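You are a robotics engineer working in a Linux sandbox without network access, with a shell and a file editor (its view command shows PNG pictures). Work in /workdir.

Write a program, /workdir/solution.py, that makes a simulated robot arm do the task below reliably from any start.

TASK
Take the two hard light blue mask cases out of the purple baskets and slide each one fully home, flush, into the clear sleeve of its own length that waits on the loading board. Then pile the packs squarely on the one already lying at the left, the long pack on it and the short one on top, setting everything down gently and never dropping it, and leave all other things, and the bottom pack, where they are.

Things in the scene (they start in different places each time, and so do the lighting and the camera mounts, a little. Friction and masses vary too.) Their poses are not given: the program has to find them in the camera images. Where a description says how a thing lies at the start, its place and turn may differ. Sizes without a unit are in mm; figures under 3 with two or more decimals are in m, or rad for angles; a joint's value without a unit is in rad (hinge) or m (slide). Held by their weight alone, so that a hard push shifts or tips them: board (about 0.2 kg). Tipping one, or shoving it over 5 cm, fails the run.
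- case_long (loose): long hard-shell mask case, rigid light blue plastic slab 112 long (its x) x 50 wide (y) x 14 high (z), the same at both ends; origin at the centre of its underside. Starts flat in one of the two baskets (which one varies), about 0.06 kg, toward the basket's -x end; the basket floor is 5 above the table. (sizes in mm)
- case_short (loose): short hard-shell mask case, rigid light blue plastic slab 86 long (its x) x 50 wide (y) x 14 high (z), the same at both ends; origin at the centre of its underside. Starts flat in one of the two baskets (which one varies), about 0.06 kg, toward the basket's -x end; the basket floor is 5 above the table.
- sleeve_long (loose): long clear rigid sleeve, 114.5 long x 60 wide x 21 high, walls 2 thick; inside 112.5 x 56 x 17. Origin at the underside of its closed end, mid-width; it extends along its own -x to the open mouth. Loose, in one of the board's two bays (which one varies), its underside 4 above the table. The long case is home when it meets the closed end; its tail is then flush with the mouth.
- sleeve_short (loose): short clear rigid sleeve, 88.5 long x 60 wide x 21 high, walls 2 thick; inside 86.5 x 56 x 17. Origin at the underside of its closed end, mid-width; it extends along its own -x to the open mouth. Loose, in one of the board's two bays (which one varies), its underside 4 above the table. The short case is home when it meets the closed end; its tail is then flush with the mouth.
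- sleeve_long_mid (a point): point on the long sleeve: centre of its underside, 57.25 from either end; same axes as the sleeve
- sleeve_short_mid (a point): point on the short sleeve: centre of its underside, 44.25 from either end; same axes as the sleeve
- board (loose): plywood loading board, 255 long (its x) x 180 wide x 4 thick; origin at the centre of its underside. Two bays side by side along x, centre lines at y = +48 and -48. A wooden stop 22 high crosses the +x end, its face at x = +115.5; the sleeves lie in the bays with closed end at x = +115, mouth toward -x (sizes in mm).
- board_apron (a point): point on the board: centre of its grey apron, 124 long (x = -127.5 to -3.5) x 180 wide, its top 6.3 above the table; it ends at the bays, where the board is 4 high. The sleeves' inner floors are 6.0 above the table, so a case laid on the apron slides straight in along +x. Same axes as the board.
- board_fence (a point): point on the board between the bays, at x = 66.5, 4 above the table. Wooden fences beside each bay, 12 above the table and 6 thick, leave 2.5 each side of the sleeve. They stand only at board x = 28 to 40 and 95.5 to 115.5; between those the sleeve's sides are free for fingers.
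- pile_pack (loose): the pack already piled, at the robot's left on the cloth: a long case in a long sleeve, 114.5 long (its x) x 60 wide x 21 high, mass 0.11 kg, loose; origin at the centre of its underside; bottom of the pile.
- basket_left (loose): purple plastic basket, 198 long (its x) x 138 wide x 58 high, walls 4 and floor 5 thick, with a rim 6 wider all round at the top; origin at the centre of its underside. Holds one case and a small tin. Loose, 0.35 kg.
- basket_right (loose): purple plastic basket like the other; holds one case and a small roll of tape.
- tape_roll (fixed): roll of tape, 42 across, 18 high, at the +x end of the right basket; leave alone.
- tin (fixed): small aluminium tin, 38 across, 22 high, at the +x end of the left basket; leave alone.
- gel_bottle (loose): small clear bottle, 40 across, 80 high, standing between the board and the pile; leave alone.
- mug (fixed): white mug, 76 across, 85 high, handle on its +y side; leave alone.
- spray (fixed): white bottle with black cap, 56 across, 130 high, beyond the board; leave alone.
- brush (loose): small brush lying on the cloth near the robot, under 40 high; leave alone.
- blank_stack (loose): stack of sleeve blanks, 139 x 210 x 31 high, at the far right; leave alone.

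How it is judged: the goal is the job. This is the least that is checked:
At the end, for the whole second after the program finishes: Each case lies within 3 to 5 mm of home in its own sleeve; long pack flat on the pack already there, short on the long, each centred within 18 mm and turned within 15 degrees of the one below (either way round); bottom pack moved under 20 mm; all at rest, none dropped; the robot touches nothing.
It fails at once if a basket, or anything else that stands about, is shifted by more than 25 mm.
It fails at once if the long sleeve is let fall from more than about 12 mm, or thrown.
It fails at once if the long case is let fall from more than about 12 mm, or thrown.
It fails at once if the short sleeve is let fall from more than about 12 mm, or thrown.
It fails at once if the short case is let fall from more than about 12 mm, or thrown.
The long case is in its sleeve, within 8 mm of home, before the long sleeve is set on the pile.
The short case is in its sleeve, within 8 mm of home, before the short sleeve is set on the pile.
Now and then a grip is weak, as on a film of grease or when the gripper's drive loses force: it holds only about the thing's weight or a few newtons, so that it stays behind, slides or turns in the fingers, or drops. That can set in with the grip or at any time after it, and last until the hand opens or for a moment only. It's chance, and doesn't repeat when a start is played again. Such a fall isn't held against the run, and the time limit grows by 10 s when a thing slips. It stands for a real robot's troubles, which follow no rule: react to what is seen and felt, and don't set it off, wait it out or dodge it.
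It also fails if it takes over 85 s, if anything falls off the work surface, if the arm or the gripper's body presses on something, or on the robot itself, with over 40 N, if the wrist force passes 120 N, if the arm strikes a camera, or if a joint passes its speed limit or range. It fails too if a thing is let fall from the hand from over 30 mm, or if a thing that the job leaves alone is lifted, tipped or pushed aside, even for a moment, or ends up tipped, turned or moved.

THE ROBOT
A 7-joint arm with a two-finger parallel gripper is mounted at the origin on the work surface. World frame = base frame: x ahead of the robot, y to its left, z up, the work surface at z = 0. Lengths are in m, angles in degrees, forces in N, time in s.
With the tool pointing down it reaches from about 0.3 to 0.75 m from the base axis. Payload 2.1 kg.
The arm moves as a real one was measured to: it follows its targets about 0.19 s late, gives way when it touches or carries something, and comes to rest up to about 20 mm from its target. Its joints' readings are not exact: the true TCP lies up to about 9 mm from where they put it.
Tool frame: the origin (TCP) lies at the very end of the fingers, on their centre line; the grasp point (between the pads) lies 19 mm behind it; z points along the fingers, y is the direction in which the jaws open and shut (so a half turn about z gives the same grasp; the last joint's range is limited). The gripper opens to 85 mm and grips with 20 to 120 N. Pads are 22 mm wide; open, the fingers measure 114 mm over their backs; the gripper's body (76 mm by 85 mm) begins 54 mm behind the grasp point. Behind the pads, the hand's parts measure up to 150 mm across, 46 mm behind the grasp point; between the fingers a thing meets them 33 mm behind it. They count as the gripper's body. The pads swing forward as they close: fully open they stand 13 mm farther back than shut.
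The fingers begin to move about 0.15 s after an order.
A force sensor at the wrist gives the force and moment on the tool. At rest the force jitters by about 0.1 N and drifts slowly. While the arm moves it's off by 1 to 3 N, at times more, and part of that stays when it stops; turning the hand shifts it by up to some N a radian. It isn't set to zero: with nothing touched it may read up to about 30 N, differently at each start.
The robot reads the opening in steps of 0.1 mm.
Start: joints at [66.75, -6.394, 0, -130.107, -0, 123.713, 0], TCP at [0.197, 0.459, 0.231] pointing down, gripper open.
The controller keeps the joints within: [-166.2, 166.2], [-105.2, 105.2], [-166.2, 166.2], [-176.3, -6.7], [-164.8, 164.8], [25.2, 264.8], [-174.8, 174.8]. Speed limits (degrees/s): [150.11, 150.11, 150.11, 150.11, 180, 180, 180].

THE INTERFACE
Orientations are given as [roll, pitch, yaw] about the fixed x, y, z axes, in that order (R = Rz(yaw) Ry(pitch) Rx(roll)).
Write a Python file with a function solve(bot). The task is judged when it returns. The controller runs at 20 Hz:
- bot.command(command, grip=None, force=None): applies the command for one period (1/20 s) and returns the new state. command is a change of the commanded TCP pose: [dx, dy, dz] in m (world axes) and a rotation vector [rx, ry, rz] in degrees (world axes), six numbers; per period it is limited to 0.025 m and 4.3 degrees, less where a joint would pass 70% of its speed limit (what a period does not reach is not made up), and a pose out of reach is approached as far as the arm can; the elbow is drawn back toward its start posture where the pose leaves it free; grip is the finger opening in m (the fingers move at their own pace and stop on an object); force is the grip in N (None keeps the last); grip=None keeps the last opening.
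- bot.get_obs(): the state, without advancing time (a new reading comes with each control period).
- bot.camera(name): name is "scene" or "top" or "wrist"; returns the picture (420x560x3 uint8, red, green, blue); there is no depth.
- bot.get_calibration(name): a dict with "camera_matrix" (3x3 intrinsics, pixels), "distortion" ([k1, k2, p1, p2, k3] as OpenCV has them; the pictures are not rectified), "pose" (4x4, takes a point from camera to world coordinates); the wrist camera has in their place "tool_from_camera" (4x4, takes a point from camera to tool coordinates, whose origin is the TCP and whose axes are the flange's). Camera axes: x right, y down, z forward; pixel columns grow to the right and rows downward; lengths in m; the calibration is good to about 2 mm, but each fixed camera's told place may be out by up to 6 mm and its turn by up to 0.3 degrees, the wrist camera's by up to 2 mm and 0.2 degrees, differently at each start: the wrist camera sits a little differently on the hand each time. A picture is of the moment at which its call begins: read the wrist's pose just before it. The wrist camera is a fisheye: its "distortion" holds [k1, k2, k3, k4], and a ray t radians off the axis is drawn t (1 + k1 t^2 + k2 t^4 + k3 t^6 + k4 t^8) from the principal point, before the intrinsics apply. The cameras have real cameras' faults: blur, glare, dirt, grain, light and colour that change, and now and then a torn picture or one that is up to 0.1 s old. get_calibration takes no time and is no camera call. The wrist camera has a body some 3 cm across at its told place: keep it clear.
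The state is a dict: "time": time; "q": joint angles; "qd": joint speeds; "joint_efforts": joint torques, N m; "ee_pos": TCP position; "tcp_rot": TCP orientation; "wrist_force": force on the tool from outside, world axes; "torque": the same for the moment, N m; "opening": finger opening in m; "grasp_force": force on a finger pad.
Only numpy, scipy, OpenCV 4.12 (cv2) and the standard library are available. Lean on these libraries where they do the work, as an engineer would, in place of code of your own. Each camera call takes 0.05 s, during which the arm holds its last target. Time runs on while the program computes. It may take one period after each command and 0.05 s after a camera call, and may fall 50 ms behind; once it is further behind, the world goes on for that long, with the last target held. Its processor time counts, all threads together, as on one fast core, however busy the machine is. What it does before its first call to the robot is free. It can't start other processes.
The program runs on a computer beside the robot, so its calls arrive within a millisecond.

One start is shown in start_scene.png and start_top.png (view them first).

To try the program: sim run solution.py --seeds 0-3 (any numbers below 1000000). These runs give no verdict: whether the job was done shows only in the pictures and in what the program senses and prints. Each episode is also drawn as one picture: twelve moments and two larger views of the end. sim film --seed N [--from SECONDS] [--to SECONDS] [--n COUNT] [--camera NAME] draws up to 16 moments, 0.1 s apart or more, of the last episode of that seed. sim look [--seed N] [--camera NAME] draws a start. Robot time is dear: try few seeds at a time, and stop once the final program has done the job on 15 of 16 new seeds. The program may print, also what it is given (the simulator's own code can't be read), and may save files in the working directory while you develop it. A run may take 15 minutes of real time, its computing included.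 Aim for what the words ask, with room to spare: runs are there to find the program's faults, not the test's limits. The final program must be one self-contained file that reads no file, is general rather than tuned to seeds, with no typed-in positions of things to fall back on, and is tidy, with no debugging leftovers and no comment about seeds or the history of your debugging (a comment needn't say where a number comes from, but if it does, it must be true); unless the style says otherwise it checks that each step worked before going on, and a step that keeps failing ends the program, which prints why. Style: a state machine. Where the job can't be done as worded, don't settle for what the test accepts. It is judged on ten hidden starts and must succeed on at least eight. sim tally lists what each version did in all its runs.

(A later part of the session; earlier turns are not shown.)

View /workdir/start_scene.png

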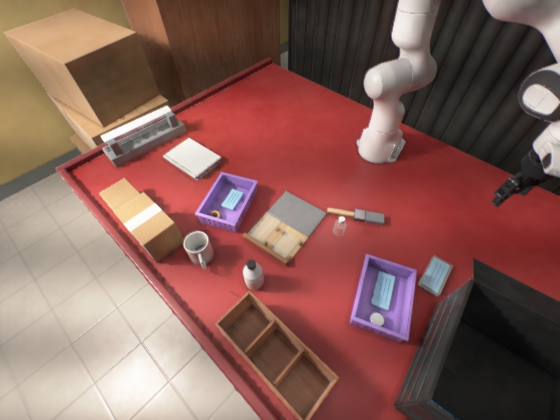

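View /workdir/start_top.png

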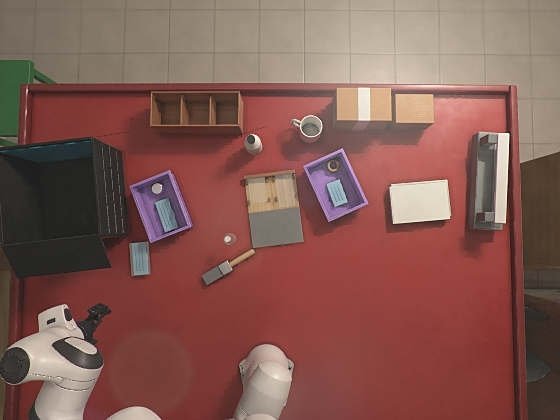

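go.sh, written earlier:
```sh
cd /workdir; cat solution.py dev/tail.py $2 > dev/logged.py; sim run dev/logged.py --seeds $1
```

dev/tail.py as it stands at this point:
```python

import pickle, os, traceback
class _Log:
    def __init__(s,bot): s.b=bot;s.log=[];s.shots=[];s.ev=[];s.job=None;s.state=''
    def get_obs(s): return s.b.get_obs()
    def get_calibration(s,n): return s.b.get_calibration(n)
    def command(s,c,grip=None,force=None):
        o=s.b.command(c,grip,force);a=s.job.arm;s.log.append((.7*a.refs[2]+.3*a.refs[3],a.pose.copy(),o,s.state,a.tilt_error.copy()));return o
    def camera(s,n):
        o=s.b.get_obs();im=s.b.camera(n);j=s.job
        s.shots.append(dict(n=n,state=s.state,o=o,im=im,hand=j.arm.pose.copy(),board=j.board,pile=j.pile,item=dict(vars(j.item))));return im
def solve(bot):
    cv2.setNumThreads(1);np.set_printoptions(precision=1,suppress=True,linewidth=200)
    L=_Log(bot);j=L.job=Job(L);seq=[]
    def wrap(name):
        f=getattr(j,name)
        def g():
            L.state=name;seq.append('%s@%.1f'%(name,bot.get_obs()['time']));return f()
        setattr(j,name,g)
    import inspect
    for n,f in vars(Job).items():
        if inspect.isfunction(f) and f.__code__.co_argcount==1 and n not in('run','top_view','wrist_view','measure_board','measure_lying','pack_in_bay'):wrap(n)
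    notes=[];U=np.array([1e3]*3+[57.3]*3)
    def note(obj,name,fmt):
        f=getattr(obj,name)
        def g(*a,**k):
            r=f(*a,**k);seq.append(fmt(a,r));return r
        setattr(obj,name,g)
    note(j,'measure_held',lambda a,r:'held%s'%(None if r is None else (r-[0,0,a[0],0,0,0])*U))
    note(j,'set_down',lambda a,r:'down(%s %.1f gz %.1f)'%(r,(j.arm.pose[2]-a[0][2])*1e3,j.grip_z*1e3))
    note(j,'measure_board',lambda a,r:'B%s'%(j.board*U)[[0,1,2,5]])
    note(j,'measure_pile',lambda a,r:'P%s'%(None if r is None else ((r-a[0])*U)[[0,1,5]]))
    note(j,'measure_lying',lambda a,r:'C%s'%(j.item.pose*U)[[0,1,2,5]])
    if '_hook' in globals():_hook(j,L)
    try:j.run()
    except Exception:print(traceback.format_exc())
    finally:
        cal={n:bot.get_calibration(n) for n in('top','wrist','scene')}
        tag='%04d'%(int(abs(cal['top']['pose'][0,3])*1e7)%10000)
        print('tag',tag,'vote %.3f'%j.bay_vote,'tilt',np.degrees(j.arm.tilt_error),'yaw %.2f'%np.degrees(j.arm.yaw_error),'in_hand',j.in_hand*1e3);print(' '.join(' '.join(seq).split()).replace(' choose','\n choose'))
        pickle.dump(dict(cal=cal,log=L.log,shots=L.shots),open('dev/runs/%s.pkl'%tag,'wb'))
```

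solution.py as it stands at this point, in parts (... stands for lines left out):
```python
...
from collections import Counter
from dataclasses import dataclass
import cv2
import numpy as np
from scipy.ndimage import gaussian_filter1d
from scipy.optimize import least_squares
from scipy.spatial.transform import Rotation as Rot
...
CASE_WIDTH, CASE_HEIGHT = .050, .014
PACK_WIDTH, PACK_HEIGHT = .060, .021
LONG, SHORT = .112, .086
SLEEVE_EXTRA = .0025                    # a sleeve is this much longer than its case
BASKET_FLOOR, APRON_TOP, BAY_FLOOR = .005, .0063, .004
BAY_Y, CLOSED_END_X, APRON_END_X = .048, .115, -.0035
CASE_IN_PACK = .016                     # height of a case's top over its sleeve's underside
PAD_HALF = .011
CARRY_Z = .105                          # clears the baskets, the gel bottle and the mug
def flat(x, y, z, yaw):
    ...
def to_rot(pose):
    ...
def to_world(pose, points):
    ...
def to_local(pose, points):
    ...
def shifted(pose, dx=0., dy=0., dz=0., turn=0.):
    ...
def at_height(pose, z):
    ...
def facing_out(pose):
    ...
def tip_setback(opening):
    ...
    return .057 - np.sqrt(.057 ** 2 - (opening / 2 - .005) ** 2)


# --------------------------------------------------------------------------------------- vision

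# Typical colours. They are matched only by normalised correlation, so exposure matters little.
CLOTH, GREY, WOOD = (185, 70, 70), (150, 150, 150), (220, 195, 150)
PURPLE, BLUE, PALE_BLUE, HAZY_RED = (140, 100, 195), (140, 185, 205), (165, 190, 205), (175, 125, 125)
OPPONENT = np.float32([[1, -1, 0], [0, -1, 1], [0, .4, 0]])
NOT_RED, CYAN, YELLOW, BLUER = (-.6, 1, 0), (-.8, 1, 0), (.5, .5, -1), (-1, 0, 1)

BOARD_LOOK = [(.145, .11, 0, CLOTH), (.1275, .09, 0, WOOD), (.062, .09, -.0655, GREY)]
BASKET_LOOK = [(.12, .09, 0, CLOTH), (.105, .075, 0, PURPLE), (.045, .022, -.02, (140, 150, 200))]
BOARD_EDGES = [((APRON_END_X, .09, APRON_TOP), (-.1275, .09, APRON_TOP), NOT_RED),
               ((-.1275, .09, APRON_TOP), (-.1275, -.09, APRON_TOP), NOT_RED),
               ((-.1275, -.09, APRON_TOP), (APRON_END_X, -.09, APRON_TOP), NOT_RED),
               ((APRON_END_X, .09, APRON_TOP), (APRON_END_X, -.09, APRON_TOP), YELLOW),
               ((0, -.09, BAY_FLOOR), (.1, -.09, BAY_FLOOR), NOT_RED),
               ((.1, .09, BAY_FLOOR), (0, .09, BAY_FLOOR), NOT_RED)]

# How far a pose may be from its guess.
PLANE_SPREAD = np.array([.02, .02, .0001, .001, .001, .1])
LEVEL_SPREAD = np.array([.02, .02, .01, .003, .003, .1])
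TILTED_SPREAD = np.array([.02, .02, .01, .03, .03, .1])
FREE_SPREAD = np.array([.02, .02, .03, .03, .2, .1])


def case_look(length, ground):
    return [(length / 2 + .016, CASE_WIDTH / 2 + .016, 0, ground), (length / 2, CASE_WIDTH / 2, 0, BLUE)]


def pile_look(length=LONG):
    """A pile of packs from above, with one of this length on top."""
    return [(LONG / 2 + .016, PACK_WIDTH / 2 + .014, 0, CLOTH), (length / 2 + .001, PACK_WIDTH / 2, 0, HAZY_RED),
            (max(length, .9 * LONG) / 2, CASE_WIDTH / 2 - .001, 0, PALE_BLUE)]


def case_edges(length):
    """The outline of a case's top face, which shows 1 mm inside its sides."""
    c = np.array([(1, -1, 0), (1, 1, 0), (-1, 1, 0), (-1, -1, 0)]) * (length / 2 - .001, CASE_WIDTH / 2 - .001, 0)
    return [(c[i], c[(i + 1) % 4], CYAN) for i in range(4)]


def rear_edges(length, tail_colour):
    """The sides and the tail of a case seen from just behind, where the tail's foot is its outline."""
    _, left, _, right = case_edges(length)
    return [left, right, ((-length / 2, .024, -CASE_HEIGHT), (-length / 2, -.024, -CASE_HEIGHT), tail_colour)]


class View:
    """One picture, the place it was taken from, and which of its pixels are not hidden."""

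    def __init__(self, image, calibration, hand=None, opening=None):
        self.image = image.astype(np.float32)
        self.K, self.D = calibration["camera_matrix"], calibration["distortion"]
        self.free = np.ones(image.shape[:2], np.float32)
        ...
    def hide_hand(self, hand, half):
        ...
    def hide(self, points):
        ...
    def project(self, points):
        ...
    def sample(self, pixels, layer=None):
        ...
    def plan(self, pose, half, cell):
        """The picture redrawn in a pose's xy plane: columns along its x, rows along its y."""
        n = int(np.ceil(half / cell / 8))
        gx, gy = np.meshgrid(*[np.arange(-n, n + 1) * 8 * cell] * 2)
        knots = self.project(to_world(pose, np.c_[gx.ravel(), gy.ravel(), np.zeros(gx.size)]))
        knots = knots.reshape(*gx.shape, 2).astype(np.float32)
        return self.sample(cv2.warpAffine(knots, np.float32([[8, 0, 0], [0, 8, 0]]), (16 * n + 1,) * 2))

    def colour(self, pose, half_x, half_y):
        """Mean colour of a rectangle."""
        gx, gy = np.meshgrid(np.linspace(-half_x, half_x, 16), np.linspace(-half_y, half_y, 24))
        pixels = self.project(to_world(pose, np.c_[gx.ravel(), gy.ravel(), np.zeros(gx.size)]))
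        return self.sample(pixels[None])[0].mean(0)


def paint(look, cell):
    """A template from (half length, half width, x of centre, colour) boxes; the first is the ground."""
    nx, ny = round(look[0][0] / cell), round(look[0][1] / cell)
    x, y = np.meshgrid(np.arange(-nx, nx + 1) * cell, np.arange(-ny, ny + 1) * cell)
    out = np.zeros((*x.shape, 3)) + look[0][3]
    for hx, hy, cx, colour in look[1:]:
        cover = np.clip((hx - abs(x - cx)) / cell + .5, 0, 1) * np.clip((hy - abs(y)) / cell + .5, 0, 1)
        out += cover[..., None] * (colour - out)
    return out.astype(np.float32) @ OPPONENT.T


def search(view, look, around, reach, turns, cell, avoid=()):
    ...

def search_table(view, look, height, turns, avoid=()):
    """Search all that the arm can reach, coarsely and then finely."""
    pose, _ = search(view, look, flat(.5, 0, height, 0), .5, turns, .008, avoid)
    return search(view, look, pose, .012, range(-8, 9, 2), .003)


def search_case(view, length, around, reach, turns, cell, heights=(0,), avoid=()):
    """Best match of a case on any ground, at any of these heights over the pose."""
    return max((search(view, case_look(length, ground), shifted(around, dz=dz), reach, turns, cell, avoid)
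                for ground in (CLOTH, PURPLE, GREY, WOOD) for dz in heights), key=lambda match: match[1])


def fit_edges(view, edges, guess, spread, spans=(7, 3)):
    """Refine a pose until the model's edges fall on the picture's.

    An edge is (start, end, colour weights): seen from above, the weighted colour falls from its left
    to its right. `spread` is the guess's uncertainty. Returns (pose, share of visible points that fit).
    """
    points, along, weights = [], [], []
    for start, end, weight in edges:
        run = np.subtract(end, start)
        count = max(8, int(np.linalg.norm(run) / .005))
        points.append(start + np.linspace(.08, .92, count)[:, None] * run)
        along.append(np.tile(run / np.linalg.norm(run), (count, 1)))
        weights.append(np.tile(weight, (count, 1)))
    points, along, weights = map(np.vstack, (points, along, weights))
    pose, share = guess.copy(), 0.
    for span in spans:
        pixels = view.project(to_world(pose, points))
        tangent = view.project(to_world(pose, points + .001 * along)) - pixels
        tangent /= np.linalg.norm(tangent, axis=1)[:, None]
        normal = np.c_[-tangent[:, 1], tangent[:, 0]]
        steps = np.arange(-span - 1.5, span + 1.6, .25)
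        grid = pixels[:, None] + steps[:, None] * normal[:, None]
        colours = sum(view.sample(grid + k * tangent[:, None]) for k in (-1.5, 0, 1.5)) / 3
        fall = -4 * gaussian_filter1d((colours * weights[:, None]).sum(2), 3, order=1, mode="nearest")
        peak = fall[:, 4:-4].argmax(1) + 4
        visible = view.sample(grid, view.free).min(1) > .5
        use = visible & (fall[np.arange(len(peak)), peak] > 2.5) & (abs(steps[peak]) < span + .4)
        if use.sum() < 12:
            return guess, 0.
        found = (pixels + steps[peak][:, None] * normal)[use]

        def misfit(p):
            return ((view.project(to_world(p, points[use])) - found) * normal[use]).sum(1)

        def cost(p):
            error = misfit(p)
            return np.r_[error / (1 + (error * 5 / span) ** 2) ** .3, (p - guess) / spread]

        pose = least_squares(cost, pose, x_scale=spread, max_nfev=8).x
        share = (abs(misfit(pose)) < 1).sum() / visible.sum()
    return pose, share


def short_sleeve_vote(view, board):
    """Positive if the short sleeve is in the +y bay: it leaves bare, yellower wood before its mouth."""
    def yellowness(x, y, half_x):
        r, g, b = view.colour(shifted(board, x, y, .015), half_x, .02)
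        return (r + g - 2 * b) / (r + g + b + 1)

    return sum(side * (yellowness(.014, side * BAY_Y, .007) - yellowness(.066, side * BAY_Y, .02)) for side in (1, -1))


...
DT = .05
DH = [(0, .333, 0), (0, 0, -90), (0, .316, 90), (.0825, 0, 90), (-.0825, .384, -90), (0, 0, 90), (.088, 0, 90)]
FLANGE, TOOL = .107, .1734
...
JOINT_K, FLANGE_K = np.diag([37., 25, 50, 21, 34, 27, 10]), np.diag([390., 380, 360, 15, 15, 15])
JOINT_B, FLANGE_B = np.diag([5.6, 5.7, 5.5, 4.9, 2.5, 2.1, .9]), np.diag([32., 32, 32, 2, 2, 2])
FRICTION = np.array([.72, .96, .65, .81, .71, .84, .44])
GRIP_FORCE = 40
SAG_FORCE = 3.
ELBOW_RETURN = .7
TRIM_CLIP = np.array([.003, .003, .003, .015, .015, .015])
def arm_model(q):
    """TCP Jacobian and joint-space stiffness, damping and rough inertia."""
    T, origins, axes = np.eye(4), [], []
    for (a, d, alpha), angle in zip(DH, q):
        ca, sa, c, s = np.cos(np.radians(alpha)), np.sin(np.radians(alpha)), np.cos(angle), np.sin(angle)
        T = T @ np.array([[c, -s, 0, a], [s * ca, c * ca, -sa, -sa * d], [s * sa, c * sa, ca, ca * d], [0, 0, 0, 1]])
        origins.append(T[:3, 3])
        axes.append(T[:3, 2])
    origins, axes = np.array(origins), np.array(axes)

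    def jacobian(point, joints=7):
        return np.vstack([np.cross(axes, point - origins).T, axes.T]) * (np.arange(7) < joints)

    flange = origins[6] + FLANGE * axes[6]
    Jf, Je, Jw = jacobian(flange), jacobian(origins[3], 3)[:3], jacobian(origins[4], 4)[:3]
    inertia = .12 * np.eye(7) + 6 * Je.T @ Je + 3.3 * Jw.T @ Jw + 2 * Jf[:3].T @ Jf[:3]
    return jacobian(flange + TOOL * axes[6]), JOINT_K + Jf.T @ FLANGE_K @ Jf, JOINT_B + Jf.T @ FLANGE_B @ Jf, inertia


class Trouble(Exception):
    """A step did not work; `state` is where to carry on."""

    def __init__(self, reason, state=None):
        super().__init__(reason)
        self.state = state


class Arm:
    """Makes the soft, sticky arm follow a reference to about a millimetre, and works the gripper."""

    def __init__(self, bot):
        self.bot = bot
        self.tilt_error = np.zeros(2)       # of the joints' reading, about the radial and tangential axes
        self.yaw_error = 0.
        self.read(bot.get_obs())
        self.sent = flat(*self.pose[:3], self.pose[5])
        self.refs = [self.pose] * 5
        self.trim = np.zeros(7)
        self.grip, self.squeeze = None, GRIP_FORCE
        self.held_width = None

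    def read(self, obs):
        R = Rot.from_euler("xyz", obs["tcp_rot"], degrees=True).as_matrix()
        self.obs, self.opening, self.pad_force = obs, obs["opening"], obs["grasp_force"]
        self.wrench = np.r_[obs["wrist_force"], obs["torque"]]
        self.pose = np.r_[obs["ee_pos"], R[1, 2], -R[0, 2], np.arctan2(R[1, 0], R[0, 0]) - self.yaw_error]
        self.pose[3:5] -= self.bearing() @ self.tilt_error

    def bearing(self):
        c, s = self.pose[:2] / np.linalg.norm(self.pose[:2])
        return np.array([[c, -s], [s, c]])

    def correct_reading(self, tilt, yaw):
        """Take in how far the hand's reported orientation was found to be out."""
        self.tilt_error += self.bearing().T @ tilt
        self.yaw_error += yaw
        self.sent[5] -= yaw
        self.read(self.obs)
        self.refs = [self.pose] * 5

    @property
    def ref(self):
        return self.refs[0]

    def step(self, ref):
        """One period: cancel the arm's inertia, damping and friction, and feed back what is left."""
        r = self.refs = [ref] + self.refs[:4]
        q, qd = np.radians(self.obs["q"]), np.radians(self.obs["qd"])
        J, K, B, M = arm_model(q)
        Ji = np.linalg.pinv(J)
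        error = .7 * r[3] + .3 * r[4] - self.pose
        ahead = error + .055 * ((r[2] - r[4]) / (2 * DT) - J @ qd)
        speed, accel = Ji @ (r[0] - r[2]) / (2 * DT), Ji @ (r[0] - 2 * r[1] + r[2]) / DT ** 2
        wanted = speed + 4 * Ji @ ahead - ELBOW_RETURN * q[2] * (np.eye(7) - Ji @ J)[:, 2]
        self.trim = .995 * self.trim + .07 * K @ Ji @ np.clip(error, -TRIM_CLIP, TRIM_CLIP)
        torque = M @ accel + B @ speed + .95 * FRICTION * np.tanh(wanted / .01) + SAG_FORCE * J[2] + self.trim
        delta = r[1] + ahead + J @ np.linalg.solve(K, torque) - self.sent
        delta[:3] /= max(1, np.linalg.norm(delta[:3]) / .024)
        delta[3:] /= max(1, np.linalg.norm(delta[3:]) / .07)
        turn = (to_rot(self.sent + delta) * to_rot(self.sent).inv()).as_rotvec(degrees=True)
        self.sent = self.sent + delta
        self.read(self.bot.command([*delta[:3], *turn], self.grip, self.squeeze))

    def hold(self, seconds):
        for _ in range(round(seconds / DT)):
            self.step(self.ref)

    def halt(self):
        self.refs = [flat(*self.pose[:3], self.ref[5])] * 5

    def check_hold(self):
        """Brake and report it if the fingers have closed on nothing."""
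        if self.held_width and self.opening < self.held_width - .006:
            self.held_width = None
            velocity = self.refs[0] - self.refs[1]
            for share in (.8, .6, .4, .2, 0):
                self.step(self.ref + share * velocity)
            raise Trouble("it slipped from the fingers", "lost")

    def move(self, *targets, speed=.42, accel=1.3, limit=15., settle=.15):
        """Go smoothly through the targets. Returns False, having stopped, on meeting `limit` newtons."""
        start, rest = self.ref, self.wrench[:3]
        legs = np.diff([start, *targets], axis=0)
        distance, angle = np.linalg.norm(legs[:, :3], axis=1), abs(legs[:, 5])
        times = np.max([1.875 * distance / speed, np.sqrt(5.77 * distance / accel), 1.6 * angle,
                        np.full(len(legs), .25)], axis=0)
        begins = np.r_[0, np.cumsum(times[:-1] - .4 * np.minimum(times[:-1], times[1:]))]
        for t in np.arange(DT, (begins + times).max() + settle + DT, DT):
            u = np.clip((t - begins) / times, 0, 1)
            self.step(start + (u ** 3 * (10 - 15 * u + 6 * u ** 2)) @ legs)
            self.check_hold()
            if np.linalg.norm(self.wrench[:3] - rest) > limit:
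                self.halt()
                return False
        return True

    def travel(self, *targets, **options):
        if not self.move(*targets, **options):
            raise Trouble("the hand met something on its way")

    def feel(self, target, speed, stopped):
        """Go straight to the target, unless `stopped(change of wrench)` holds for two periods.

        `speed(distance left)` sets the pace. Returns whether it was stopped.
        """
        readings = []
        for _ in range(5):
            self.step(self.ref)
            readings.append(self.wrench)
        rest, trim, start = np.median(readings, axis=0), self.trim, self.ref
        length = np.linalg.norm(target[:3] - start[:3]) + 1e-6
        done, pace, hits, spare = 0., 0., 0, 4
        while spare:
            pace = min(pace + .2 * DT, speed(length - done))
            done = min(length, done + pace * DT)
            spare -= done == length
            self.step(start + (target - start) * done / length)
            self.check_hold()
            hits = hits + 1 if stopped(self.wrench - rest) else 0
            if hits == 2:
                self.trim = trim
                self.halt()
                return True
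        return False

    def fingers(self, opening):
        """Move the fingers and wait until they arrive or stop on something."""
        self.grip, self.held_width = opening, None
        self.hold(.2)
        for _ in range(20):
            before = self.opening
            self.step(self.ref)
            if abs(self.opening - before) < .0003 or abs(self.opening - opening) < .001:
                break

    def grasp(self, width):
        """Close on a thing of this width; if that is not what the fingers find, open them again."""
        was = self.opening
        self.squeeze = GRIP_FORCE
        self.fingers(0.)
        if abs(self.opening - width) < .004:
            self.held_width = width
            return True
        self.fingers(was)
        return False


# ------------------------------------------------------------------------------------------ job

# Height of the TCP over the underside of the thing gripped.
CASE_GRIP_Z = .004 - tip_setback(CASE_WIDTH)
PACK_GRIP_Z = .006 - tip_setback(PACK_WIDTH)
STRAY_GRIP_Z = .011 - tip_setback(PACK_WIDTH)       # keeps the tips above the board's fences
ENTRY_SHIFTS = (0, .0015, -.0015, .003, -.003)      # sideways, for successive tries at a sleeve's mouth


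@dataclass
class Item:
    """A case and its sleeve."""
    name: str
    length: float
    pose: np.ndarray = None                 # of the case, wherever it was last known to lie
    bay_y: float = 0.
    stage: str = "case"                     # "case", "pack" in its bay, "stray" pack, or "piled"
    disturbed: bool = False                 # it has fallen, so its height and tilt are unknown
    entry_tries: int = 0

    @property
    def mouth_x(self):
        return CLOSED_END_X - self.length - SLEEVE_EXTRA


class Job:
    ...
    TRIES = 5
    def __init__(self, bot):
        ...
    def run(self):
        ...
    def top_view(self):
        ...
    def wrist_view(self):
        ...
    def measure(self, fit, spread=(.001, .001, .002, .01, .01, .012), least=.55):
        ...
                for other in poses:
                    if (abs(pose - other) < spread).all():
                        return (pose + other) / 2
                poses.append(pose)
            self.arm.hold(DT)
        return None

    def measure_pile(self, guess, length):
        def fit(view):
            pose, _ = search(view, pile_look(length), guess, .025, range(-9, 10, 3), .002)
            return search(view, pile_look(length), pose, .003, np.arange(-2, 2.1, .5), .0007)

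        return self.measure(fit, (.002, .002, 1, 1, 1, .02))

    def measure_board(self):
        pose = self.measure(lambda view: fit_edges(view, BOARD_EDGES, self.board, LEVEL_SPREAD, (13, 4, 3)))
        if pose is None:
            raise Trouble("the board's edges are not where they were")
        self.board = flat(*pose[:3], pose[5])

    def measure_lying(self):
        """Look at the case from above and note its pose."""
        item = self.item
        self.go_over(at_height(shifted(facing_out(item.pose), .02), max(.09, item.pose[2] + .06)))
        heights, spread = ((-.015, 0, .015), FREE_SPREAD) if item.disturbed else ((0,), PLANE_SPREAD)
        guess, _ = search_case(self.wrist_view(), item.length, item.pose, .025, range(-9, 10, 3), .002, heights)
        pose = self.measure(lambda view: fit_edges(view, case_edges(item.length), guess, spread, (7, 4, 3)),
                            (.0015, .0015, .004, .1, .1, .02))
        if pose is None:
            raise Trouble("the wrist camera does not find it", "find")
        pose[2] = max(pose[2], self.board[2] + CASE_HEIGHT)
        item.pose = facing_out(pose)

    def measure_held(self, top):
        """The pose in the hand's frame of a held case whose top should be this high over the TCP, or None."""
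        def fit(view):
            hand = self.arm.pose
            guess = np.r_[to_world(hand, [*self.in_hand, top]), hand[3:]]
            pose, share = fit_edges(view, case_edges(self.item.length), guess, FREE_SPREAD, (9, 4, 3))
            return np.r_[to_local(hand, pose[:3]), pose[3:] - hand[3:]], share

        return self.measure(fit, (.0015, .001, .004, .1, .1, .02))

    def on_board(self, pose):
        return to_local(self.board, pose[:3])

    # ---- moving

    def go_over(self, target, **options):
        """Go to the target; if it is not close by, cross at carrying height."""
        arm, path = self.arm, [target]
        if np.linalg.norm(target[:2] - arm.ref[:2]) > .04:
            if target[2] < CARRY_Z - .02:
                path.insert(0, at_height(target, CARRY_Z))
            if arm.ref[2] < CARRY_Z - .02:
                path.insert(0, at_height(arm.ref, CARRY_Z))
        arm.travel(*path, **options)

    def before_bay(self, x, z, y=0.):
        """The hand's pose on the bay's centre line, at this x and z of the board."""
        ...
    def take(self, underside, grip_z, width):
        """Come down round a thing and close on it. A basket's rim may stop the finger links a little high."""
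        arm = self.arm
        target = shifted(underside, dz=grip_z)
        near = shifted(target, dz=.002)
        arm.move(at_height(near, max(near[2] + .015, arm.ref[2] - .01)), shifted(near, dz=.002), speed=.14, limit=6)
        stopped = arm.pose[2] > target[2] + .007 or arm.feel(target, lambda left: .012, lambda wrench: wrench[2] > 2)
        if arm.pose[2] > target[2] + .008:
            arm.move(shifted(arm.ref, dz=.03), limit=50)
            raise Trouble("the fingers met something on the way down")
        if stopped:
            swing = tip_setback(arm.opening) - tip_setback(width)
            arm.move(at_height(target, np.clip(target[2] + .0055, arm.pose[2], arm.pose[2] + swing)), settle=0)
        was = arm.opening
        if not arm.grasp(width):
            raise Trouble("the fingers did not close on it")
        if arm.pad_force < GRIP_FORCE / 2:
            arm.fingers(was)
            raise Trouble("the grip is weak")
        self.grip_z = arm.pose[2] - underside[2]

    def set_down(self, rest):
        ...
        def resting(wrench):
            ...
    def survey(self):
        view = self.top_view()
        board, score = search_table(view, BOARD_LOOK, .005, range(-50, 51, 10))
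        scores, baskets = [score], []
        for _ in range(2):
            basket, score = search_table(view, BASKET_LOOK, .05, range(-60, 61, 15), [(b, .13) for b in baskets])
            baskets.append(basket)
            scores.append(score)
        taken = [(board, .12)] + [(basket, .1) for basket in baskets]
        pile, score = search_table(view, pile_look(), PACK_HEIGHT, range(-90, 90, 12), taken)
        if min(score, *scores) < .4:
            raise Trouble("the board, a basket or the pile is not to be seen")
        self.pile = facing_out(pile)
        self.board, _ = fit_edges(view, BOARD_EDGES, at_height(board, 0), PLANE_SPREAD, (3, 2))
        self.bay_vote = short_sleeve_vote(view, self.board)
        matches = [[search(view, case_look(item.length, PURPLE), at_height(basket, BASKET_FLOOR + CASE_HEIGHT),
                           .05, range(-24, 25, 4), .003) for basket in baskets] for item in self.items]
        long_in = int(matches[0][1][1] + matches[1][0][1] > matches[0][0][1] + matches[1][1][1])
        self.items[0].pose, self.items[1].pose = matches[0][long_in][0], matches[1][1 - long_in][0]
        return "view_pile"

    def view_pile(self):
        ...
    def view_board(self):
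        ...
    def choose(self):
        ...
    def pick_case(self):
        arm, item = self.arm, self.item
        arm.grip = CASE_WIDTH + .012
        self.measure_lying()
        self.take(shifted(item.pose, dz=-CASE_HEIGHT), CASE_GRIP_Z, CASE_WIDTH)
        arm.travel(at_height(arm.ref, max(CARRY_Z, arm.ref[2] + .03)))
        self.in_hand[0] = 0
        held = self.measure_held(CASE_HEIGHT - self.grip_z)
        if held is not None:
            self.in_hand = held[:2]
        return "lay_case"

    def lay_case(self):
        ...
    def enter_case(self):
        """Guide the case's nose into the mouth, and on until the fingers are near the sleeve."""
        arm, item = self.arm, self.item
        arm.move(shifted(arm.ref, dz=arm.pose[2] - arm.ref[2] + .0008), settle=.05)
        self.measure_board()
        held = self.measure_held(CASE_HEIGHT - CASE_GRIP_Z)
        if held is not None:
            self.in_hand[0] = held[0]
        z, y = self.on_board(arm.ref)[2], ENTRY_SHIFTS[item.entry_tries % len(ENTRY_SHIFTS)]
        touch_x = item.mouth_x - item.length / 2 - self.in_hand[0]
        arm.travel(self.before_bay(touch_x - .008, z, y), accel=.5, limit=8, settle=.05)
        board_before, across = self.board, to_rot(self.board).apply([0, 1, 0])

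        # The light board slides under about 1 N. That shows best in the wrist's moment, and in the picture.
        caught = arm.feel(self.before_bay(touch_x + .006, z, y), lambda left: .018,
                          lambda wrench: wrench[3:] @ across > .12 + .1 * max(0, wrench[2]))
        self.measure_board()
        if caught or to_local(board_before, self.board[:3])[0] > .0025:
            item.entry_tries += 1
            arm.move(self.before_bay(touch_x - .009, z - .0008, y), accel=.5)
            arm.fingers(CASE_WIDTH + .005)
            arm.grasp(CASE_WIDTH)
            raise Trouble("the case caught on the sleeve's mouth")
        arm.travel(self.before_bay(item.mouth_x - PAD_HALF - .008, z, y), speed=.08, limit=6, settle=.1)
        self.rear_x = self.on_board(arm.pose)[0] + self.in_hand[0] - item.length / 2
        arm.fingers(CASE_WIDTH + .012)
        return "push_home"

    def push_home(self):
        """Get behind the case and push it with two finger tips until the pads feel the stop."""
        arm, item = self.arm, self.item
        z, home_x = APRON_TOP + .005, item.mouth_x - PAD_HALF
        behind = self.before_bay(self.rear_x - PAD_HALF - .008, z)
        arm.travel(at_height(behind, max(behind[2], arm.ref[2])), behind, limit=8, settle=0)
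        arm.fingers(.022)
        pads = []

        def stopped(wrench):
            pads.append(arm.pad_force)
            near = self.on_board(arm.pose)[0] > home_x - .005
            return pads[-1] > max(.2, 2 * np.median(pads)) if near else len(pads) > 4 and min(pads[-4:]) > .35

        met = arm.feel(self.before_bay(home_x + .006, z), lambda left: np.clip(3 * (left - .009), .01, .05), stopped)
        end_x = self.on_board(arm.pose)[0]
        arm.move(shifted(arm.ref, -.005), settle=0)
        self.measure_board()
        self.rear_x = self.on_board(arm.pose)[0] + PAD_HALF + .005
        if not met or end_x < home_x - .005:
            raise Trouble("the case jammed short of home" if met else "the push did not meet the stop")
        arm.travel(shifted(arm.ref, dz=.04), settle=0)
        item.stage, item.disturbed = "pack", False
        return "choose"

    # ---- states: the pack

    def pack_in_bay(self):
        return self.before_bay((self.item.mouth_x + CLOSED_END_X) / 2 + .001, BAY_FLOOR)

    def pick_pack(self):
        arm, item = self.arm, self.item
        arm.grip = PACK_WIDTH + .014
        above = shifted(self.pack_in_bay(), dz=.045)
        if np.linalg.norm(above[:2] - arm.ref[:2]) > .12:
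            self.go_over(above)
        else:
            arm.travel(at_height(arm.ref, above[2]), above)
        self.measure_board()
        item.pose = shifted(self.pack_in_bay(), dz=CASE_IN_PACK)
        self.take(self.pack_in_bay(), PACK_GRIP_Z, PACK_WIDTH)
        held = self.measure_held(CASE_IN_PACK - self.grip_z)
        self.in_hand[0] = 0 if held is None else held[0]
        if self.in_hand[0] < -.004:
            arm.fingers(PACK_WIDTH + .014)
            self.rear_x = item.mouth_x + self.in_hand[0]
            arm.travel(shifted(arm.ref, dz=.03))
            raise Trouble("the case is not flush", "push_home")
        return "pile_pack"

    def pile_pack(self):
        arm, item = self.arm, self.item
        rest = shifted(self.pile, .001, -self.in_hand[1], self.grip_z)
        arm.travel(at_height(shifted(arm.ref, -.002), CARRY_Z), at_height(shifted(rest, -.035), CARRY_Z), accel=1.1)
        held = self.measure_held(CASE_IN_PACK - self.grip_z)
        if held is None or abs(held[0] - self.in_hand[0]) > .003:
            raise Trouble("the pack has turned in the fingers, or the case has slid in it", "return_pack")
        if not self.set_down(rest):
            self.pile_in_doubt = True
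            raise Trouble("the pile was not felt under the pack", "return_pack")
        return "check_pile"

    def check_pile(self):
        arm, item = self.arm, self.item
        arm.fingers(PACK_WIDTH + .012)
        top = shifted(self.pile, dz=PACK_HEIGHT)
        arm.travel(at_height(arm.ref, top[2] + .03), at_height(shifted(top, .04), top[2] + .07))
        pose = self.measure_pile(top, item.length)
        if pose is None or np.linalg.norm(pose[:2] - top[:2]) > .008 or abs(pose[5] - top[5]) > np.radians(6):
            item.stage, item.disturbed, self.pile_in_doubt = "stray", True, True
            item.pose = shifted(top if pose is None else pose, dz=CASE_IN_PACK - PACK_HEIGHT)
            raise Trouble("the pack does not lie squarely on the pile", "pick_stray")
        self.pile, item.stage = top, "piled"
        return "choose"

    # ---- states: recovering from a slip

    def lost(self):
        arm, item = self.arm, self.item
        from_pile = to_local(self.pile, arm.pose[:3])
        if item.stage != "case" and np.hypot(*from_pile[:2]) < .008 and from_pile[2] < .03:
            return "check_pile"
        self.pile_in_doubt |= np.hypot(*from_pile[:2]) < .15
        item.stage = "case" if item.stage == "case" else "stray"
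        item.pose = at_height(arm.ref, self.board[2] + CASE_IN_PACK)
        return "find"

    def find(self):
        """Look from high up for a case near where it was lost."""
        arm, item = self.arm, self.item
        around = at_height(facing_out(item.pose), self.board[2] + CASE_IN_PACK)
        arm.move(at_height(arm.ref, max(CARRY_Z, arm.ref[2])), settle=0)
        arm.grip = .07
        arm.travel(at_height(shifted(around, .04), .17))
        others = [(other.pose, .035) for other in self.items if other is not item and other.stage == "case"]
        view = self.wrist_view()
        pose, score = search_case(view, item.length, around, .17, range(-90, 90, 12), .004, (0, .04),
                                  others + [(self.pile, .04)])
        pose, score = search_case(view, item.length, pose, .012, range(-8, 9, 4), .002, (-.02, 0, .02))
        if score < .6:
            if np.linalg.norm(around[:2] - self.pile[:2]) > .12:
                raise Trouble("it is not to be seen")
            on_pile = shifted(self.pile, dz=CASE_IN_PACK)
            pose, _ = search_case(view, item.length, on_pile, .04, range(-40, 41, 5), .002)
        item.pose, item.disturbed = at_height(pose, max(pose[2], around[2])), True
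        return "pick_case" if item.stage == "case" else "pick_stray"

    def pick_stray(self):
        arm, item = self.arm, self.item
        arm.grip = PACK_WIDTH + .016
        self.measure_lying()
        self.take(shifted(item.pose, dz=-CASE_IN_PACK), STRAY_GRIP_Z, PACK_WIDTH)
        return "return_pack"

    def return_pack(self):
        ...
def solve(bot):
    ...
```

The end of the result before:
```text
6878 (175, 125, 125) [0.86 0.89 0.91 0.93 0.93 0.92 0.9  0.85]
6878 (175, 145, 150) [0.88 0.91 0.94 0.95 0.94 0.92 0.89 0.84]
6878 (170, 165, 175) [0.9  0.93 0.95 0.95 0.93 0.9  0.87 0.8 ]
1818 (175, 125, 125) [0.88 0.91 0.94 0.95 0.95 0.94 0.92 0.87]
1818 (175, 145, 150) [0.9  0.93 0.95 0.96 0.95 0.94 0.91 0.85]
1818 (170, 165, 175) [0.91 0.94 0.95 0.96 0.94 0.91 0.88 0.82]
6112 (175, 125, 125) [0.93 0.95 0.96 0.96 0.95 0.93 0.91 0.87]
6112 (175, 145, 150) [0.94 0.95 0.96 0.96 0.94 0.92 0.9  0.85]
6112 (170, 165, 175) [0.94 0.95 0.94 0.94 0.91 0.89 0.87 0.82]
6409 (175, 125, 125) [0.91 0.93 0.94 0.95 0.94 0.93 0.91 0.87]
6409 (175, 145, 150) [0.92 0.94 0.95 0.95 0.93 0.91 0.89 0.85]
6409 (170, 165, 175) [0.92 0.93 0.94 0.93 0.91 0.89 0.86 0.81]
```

```bash
cd /workdir; python3 - <<'E'
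s=open('solution.py').read()
def rep(a,b,n=1):
    global s
    assert s.count(a)==n,(a,s.count(a))
    s=s.replace(a,b)
def between(a,b,new):
    global s
    i=s.index(a);j=s.index(b,i);s=s[:i]+new+s[j:]
between("def rear_edges","class View:","")
rep("(175, 125, 125)","(175, 145, 150)")
rep(", BLUER = (-.6, 1, 0), (-.8, 1, 0), (.5, .5, -1), (-1, 0, 1)"," = (-.6, 1, 0), (-.8, 1, 0), (.5, .5, -1)")
between("def pile_look","def case_edges",'''def pack_look(length, under=0.):
    """A pack on the cloth, or on top of others that show for the length `under`."""
    return [(max(length, under) / 2 + .016, PACK_WIDTH / 2 + .014, 0, CLOTH),
            (length / 2 + .002, PACK_WIDTH / 2 + .001, 0, HAZY_RED),
            (max(length, under) / 2 - .001, CASE_WIDTH / 2 - .001, 0, PALE_BLUE)]


''')
between("def search_case","def fit_edges",'''def search_any(view, looks, around, reach, turns, cell, heights, avoid=()):
    """Best match of any of the templates at any of these heights."""
    return max((search(view, look, at_height(around, z), reach, turns, cell, avoid) for look in looks for z in heights),
               key=lambda match: match[1])


''')
between("    def colour(self","def paint(",'''    def patch(self, pose, half_x, half_y):
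        """Colours along a rectangle's x, every half millimetre, averaged across it."""
        gx, gy = np.meshgrid(np.arange(-half_x, half_x + 1e-6, .0005), np.linspace(-half_y, half_y, 24))
        pixels = self.project(to_world(pose, np.c_[gx.ravel(), gy.ravel(), np.zeros(gx.size)]))
        return self.sample(pixels.reshape(*gx.shape, 2)).mean(0)


''')
rep("view.colour(shifted(board, x, y, .015), half_x, .02)","view.patch(shifted(board, x, y, .015), half_x, .02).mean(0)")
rep("def short_sleeve_vote",'''def tail_offset(view, foot):
    """How far along x a case's tail is from where its foot should be; returns ([offset], contrast)."""
    colours = view.patch(foot, .03, .018)
    rise = gaussian_filter1d(colours[:, 2] - colours[:, 0], 2, order=1, mode="nearest")
    return np.array([rise.argmax() * .0005 - .03]), 5 * rise.max()


def short_sleeve_vote''')
rep("""    @property
    def mouth_x""","""    @property
    def looks(self):
        bare = [case_look(self.length, ground) for ground in (CLOTH, PURPLE, GREY, WOOD)]
        return bare if self.stage == "case" else bare + [pack_look(self.length)]

    @property
    def mouth_x""")
rep("search(view, pile_look(length), guess","search(view, look, guess")
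rep("search(view, pile_look(length), pose","search(view, look, pose")
rep("    def measure_pile(self, guess, length):\n","    def measure_pile(self, guess, length):\n        look = pack_look(length, .9 * LONG)\n\n")
rep("pile_look()","pack_look(LONG)")
between("    def measure_lying","    def on_board",'''    def measure_lying(self):
        """Look at the case from above and note its pose. The height of a fallen one is told by its size."""
        item = self.item
        self.go_over(at_height(shifted(facing_out(item.pose), .02), max(.09, item.pose[2] + .06)))
        view, ground = self.wrist_view(), self.board[2] + BASKET_FLOOR + CASE_HEIGHT
        if item.disturbed:
            heights = ground + np.arange(0, .07, .012)
            guess, _ = search_any(view, item.looks, item.pose, .03, range(-12, 13, 4), .003, [item.pose[2]])
            guess, _ = search_any(view, item.looks, guess, .01, [0], .002, heights)
            guess[2] = ground - .001 if guess[2] < heights[2] else guess[2]
            pose = self.measure(lambda view: search_any(view, item.looks, guess, .006, range(-3, 4), .001, [guess[2]]),
                                (.002, .002, 1, 1, 1, .04))
        else:
            guess, _ = search(view, case_look(item.length, PURPLE), item.pose, .025, range(-9, 10, 3), .002)
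            pose = self.measure(lambda view: fit_edges(view, case_edges(item.length), guess, PLANE_SPREAD))
        if pose is None:
            raise Trouble("the wrist camera does not find it", "find")
        item.pose = facing_out(pose)

    def measure_held_case(self, grip_z):
        """Where the held case is from the TCP, as the wrist camera has it; unchanged if it cannot be made out."""
        def fit(view):
            hand = self.arm.pose
            guess = np.r_[to_world(hand, [*self.in_hand, CASE_HEIGHT - grip_z]), hand[3:]]
            pose, share = fit_edges(view, case_edges(self.item.length), guess, HELD_SPREAD, (9, 4, 3))
            return to_local(hand, pose[:3])[:2], share

        held = self.measure(fit, (.0015, .001))
        return self.in_hand if held is None else held

    def measure_tail(self, foot):
        offset = self.measure(lambda view: tail_offset(view, foot), .0011, least=12)
        return None if offset is None else offset[0]

''')
rep("FREE_SPREAD = np.array([.02, .02, .03, .03, .2, .1])","HELD_SPREAD = np.array([.02, .02, .005, .01, .1, .02])")
rep("""        self.in_hand[0] = 0
        held = self.measure_held(CASE_HEIGHT - self.grip_z)
        if held is not None:
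            self.in_hand = held[:2]
""","""        self.in_hand[0] = 0
        self.in_hand = self.measure_held_case(self.grip_z)
""")
rep("""        held = self.measure_held(CASE_HEIGHT - CASE_GRIP_Z)
        if held is not None:
            self.in_hand[0] = held[0]
""","""        self.in_hand[0] = self.measure_held_case(CASE_GRIP_Z)[0]
""")
rep("CASE_GRIP_Z = .004","CASE_GRIP_Z = .0035");rep("PACK_GRIP_Z = .006","PACK_GRIP_Z = .004")
rep("target[2] + .0055","target[2] + .006")
rep("shifted(near, dz=.002), speed=.14, limit=6)","shifted(near, dz=.003), speed=.2, limit=6)")
rep("arm.pose[2] > target[2] + .007 or","arm.pose[2] > target[2] + .0075 or")
rep("arm.pose[2] > target[2] + .008:","arm.pose[2] > target[2] + .009:")
between("        was = arm.opening\n        if not arm.grasp(width):","        self.grip_z = arm.pose[2] - underside",'''        if not arm.grasp(width):
            self.item.disturbed = True
            raise Trouble("the fingers did not close on it", "lost")
''')
rep("np.clip(3 * (left - .009), .01, .05)","np.clip(3.5 * (left - .008), .01, .07)")
between("    def pack_in_bay","    def check_pile",'''    def pack_in_bay(self):
        return self.before_bay((self.item.mouth_x + CLOSED_END_X) / 2 + .001, BAY_FLOOR)

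    def pick_pack(self):
        """See from over the mouth that the case is flush, and take the pack between the fences."""
        arm, item = self.arm, self.item
        arm.grip = PACK_WIDTH + .014
        above = self.before_bay(item.mouth_x + .06, .048)
        if np.linalg.norm(above[:2] - arm.ref[:2]) > .12:
            self.go_over(above)
        else:
            arm.travel(at_height(arm.ref, above[2]), above)
        self.measure_board()
        item.pose = shifted(self.pack_in_bay(), dz=CASE_IN_PACK)
        offset = self.measure_tail(shifted(self.board, item.mouth_x + .0005, item.bay_y, APRON_TOP))
        if item.disturbed and (offset is None or offset > .006):
            item.stage = "stray"
            raise Trouble("the pack is not in its bay", "find")
        if offset is not None and offset < -.002:
            self.rear_x = item.mouth_x + offset
            raise Trouble(f"the case stands out by {-1000 * offset:.0f} mm", "push_home")
        self.take(self.pack_in_bay(), PACK_GRIP_Z, PACK_WIDTH)
        return "pile_pack"

    def pile_pack(self):
        """Carry the pack to just short of the pile, see that the case has not slid, and set it down."""
        arm, item = self.arm, self.item
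        tail_x = item.mouth_x + .0005 - self.on_board(arm.pose)[0]
        rest = shifted(self.pile, .001, -self.in_hand[1], self.grip_z)
        arm.travel(at_height(shifted(arm.ref, -.002), CARRY_Z), at_height(shifted(rest, -.035), CARRY_Z), accel=1.1)
        offset = self.measure_tail(shifted(arm.pose, tail_x, 0, .002 - self.grip_z))
        if offset is not None and not -.0025 < offset < .005:
            raise Trouble("the pack has turned in the fingers, or the case has slid in it", "return_pack")
        if not self.set_down(rest):
            self.pile_in_doubt = True
            raise Trouble("the pile was not felt under the pack", "return_pack")
        return "check_pile"

''')
rep("        arm.travel(shifted(arm.ref, dz=.04), settle=0)\n        item.stage","        arm.travel(shifted(arm.ref, dz=.035), settle=0)\n        item.stage")
between("    def lost(self)","    def pick_stray",'''    def lost(self):
        arm, item = self.arm, self.item
        item.disturbed = True
        from_pile = to_local(self.pile, arm.pose[:3])
        if item.stage != "case" and np.hypot(*from_pile[:2]) < .008 and from_pile[2] < .03:
            return "check_pile"
        self.pile_in_doubt |= np.hypot(*from_pile[:2]) < .15
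        if np.linalg.norm(arm.pose[:2] - item.pose[:2]) < .015 and item.stage != "stray":
            return "choose" if item.stage == "case" else "pick_pack"
        item.stage = "case" if item.stage == "case" else "stray"
        item.pose = arm.ref
        return "find"

    def find(self):
        """Look from high up for a case, bare or in its sleeve, near where it was lost."""
        arm, item = self.arm, self.item
        around, ground = facing_out(item.pose), self.board[2] + CASE_IN_PACK
        arm.grip = .07
        above = at_height(shifted(around, .04), .17)
        arm.travel(at_height(arm.ref, max(CARRY_Z, arm.ref[2] + .01)), above)
        others = [(other.pose, .035) for other in self.items if other is not item and other.stage == "case"]
        view = self.wrist_view()
        pose, _ = search_any(view, item.looks, around, .17, range(-90, 90, 12), .005, [ground + .01],
                             others + [(self.pile, .04)])
        pose, score = search_any(view, item.looks, pose, .015, range(-8, 9, 4), .002, ground + np.array([0, .025, .05]))
        if score < .6:
            if np.linalg.norm(around[:2] - self.pile[:2]) > .12:
                raise Trouble("it is not to be seen")
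            pose, _ = search_any(view, item.looks, self.pile, .04, range(-40, 41, 5), .002, [self.pile[2] + CASE_IN_PACK])
        item.pose, item.disturbed = pose, True
        return "pick_case" if item.stage == "case" else "pick_stray"

''')
open('solution.py','w').write(s)
t=open('dev/tail.py').read()
t=t.replace("""note(j,'measure_held',lambda a,r:'held%s'%(None if r is None else (r-[0,0,a[0],0,0,0])*U))""","""note(j,'measure_held_case',lambda a,r:'held%s'%(r*1e3))
    note(j,'measure_tail',lambda a,r:'tail(%s)'%(r if r is None else round(r*1e3,1)))""")
t=t.replace("        pickle.dump","""        w=[(round(l[2]['time'],1),round(l[2]['grasp_force'])) for i,l in enumerate(L.log) if i>3 and l[2]['grasp_force']<35 and L.log[i-1][2]['grasp_force']>=35 and L.held[i]];print('weak',w)
        pickle.dump""").replace("s.ev=[]","s.held=[]").replace("a=s.job.arm;","a=s.job.arm;s.held.append(a.held_width);")
open('dev/tail.py','w').write(t)
E
time sh dev/go.sh 4-9
```

```text
seed 4: ran (67.12 s, 0.32 s of it while the program computed)
  peaks (forces smoothed over 0.04 s; joint_speed as a share of its limit): {'wrist_N': 10.28, 'joint_speed': 0.44}
  printed:
    10.1 s, pick_case (long): it slipped from the fingers
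    30.1 s, pile_pack (long): it slipped from the fingers
    Both packs are piled, at 65.7 s.
    tag 2378 vote 0.141 tilt [-0.9 -0.4] yaw 1.94 in_hand [-0.3  0.5]
    survey@0.0 view_pile@0.4 P[ 6.1 -2.7 1.5] view_board@2.3
     choose@5.6 pick_case@5.6 C[ 513.9 -331.6 18.4 5.1] lost@10.1
     choose@10.1 pick_case@10.1 C[ 513.8 -330.6 17.3 4.1] held[-0.2 0.3] lay_case@14.1 down(True -2.2 gz 7.3) enter_case@18.4 B[561. -46.6 -0.7 -8.8] held[1.1 1.6] B[561.2 -46.6 -0.7 -8.8] push_home@21.9 B[561.9 -46.7 -0.7 -8.7]
     choose@26.3 pick_pack@26.3 B[562.3 -46.5 -0.6 -8.7] tail(-0.5) pile_pack@29.4 lost@30.1 pick_pack@30.1 B[562.8 -46.7 -0.6 -8.6] tail(-1.0) pile_pack@33.1 tail(0.0) down(True -1.2 gz -0.4) check_pile@38.5 P[ 0.5 1.4 -0.5]
     choose@39.8 pick_case@39.8 C[638.9 215.1 18.4 3.7] held[-0.8 0.5] lay_case@44.4 down(True -0.5 gz 1.4) enter_case@48.7 B[561.4 -46.7 -1.3 -8.5] held[-0.3 1.5] B[561.5 -46.6 -1. -8.5] push_home@52.1 B[562.3 -46.5 -0.9 -8.7]
     choose@56.4 pick_pack@56.4 B[562.7 -46.2 -0.4 -8.9] tail(0.0) pile_pack@59.5 tail(1.0) down(True -1.1 gz -0.4) check_pile@64.4 P[-3.4 0.2 -1. ]
     choose@65.7
    weak [(9.7, 11), (29.6, 10)]
seed 5: ran (63.32 s, 0.27 s of it while the program computed)
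  peaks (forces smoothed over 0.04 s; joint_speed as a share of its limit): {'wrist_N': 10.09, 'joint_speed': 0.45}
  printed:
    Both packs are piled, at 61.9 s.
    tag 1350 vote -0.141 tilt [-0.7 -0.3] yaw 1.35 in_hand [-0.7  1.7]
    survey@0.0 view_pile@0.4 P[ 2. 0.3 -0.5] view_board@2.3
     choose@6.0 pick_case@6.0 C[551.3 250.4 19.5 13.1] held[-1.4 1.3] lay_case@10.9 down(True 0.5 gz 1.4) enter_case@15.1 B[593.7 -32.4 -0.2 -4.7] held[-0.2 1.2] B[593.8 -32.5 -0.2 -4.8] push_home@18.5 B[594.3 -32.4 0. -4.8]
     choose@23.1 pick_pack@23.1 B[594.7 -32.9 0.4 -5.1] tail(-0.5) pile_pack@26.4 tail(0.3) down(True 1.6 gz -0.2) check_pile@31.6 P[ 1.2 0.8 -0.5]
     choose@32.9 pick_case@32.9 C[ 581. -324.2 19.5 22.3] held[-1.6 1.7] lay_case@39.8 down(True 0.3 gz 1.4) enter_case@44.1 B[595.4 -32.6 -0.4 -4.9] held[-0.7 1.5] B[595.5 -32.8 -0.4 -5. ] push_home@47.6 B[595.8 -32.8 -0.2 -4.9]
     choose@51.9 pick_pack@51.9 B[596.8 -33.2 0.2 -5.1] tail(-0.5) pile_pack@55.0 tail(0.5) down(True -1.9 gz -0.3) check_pile@60.6 P[-2.3 -0.1 -1. ]
     choose@62.0
    weak [(26.6, 20)]
seed 6: ran (60.73 s, 0.28 s of it while the program computed)
  peaks (forces smoothed over 0.04 s; joint_speed as a share of its limit): {'wrist_N': 8.23, 'joint_speed': 0.38}
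  printed:
    52.7 s, pile_pack (short): the hand met something on its way
    52.8 s, pile_pack (short): the hand met something on its way
    Both packs are piled, at 59.3 s.
    tag 3017 vote -0.162 tilt [-0.8 -0.3] yaw 1.50 in_hand [0.6 1.5]
    survey@0.0 view_pile@0.4 P[8.1 3.1 1.8] view_board@2.2
     choose@5.9 pick_case@5.9 C[ 395.8 -400.9 21.6 -19.4] held[0.4 1.6] lay_case@11.0 down(True 0.0 gz 1.1) enter_case@15.6 B[ 543.8 -127.4 1.6 1.6] held[-0.2 2.1] B[ 543.9 -127.5 1.7 1.6] push_home@19.0 B[ 544.1 -127.5 1.9 1.5]
     choose@23.4 pick_pack@23.4 B[ 544.5 -127.9 2.4 1.4] tail(0.5) pile_pack@26.5 tail(0.5) down(True -1.2 gz -0.4) check_pile@31.4 P[ 0.8 0.2 -0.5]
     choose@32.7 pick_case@32.7 C[564.6 163.3 21.6 3.6] held[0.4 1.5] lay_case@37.2 down(True 0.5 gz 1.3) enter_case@41.9 B[ 545.2 -127.8 2.1 1.4] held[0.6 2.2] B[ 545.2 -128.1 2. 1.4] push_home@45.3 B[ 546. -128. 2.1 1.6]
     choose@49.5 pick_pack@49.5 B[ 546.4 -128.2 2.1 1.5] tail(-0.2) pile_pack@52.6 pile_pack@52.7 pile_pack@52.8 tail(0.5) down(True -2.0 gz -0.2) check_pile@58.0 P[-2.2 -2.6 -1. ]
     choose@59.4
    weak [(43.2, 12)]
seed 7: ran (66.13 s, 0.17 s of it while the program computed)
  peaks (forces smoothed over 0.04 s; joint_speed as a share of its limit): {'wrist_N': 20.39, 'joint_speed': 0.43}
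  printed:
    35.5 s, check_pile (long): the hand met something on its way
    35.9 s, check_pile (long): the hand met something on its way
    Both packs are piled, at 64.8 s.
    tag 9780 vote 0.152 tilt [-0.7 -0.3] yaw 1.54 in_hand [-0.5 -0.1]
    survey@0.0 view_pile@0.3 P[9.3 4.3 0. ] view_board@2.5
     choose@6.3 pick_case@6.3 C[ 390.4 -410.3 20.5 -20.3] held[0.2 0.1] lay_case@11.9 down(True -0.4 gz 1.0) enter_case@16.6 B[602.3 -53.6 0.9 -5.8] held[0.4 0.1] B[602.4 -53.5 1. -5.8] push_home@20.0 B[603. -53.7 1. -5.7]
     choose@24.4 pick_pack@24.4 B[603.9 -54.2 1.7 -5.8] tail(-0.5) pile_pack@27.5 tail(0.5) down(True -1.1 gz -0.3) check_pile@34.9 check_pile@35.5 check_pile@35.9 P[-1.3 -0.8 1. ]
     choose@37.3 pick_case@37.3 C[623.7 343.6 20.5 -1.5] held[-0.5 -0.1] lay_case@41.9 down(True -0.8 gz 2.0) enter_case@46.7 B[603.3 -53.5 1. -5.5] held[-0.5 -0.1] B[603.4 -53.7 1.1 -5.6] push_home@50.1 B[602. -53.7 1.5 -5.7]
     choose@54.3 pick_pack@54.3 B[604.3 -53.9 1.6 -5.8] tail(0.0) pile_pack@57.4 tail(2.8) down(True 1.6 gz 0.2) check_pile@63.5 P[-4.5 -3.5 -1. ]
     choose@64.8
    weak []
seed 8: ran (59.36 s, 0.21 s of it while the program computed)
  peaks (forces smoothed over 0.04 s; joint_speed as a share of its limit): {'wrist_N': 8.22, 'joint_speed': 0.47}
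  printed:
    Both packs are piled, at 57.9 s.
    tag 1346 vote -0.208 tilt [-0.5 -0.2] yaw 1.47 in_hand [-1.4 -0. ]
    survey@0.0 view_pile@0.3 P[4.6 0.4 0.5] view_board@1.9
     choose@5.0 pick_case@5.0 C[ 354.3 -276.5 19.8 -21. ] held[0. 0.1] lay_case@10.4 down(True -0.2 gz 0.8) enter_case@15.4 B[497.1 74.6 0.4 4.4] held[ 0.2 -0.1] B[497.1 74.7 0.5 4.4] push_home@18.8 B[497.7 74.6 0.7 4.3]
     choose@23.1 pick_pack@23.1 B[498.2 74.3 0.9 4.1] tail(0.0) pile_pack@26.2 tail(0.8) down(True -0.7 gz -0.6) check_pile@30.6 P[ 0.9 1. -0.5]
     choose@32.0 pick_case@32.0 C[611.7 329.9 19.8 4.4] held[-1.1 -0. ] lay_case@36.6 down(True -1.0 gz 1.4) enter_case@41.3 B[498.9 74.7 0.8 4.2] held[-1.4 0.6] B[499.1 74.6 0.8 4.2] push_home@44.7 B[500. 74.6 0.7 4.3]
     choose@48.9 pick_pack@48.9 B[500.6 74.3 0.5 4.3] tail(0.0) pile_pack@52.0 tail(0.5) down(True -1.2 gz -0.4) check_pile@56.6 P[-1.3 -2.4 -1. ]
     choose@58.0
    weak [(41.5, 25)]
seed 9: ran (61.36 s, 0.31 s of it while the program computed)
  peaks (forces smoothed over 0.04 s; joint_speed as a share of its limit): {'wrist_N': 7.77, 'joint_speed': 0.41}
  printed:
    Both packs are piled, at 59.9 s.
    tag 5477 vote -0.075 tilt [-0.7 -0.1] yaw 1.44 in_hand [-0.5  1.5]
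    survey@0.0 view_pile@0.4 P[-3. -2.4 0.5] view_board@2.3
     choose@5.7 pick_case@5.7 C[ 449.3 -304.7 20.5 -19.1] held[-0.4 1.6] lay_case@11.0 down(True -0.8 gz 5.9) enter_case@15.7 B[560. -6.4 0.6 4.3] held[0.6 1.5] B[560.1 -6.4 0.7 4.3] push_home@19.1 B[560.4 -6.5 1. 4.2]
     choose@23.5 pick_pack@23.5 B[561. -6.9 1.2 4. ] tail(0.0) pile_pack@26.6 tail(0.8) down(True -1.5 gz -0.3) check_pile@31.7 P[ 1.2 0.9 -0.5]
     choose@33.1 pick_case@33.1 C[583.5 316.2 20.5 7. ] held[-2.8 1.5] lay_case@37.6 down(True -0.3 gz 1.7) enter_case@42.6 B[561.7 -6.6 1.1 4.1] held[-0.5 1.6] B[561.8 -6.8 1. 4.1] push_home@46.0 B[562.7 -6.8 1.1 4.3]
     choose@50.2 pick_pack@50.2 B[563.3 -7.2 1.1 4.1] tail(0.0) pile_pack@53.3 tail(1.3) down(True -1.8 gz -0.3) check_pile@58.6 P[-2.7 0.4 -1. ]
     choose@60.0
    weak []
seed 4 drawn, picture: /workdir/pics/film_17_4.png
seed 5 drawn, picture: /workdir/pics/film_17_5.png
seed 6 drawn, picture: /workdir/pics/film_17_6.png
seed 7 drawn, picture: /workdir/pics/film_17_7.png
seed 8 drawn, picture: /workdir/pics/film_17_8.png
seed 9 drawn, picture: /workdir/pics/film_17_9.png
6 run

real	2m58.954s
user	0m0.052s
sys	0m0.004s
```

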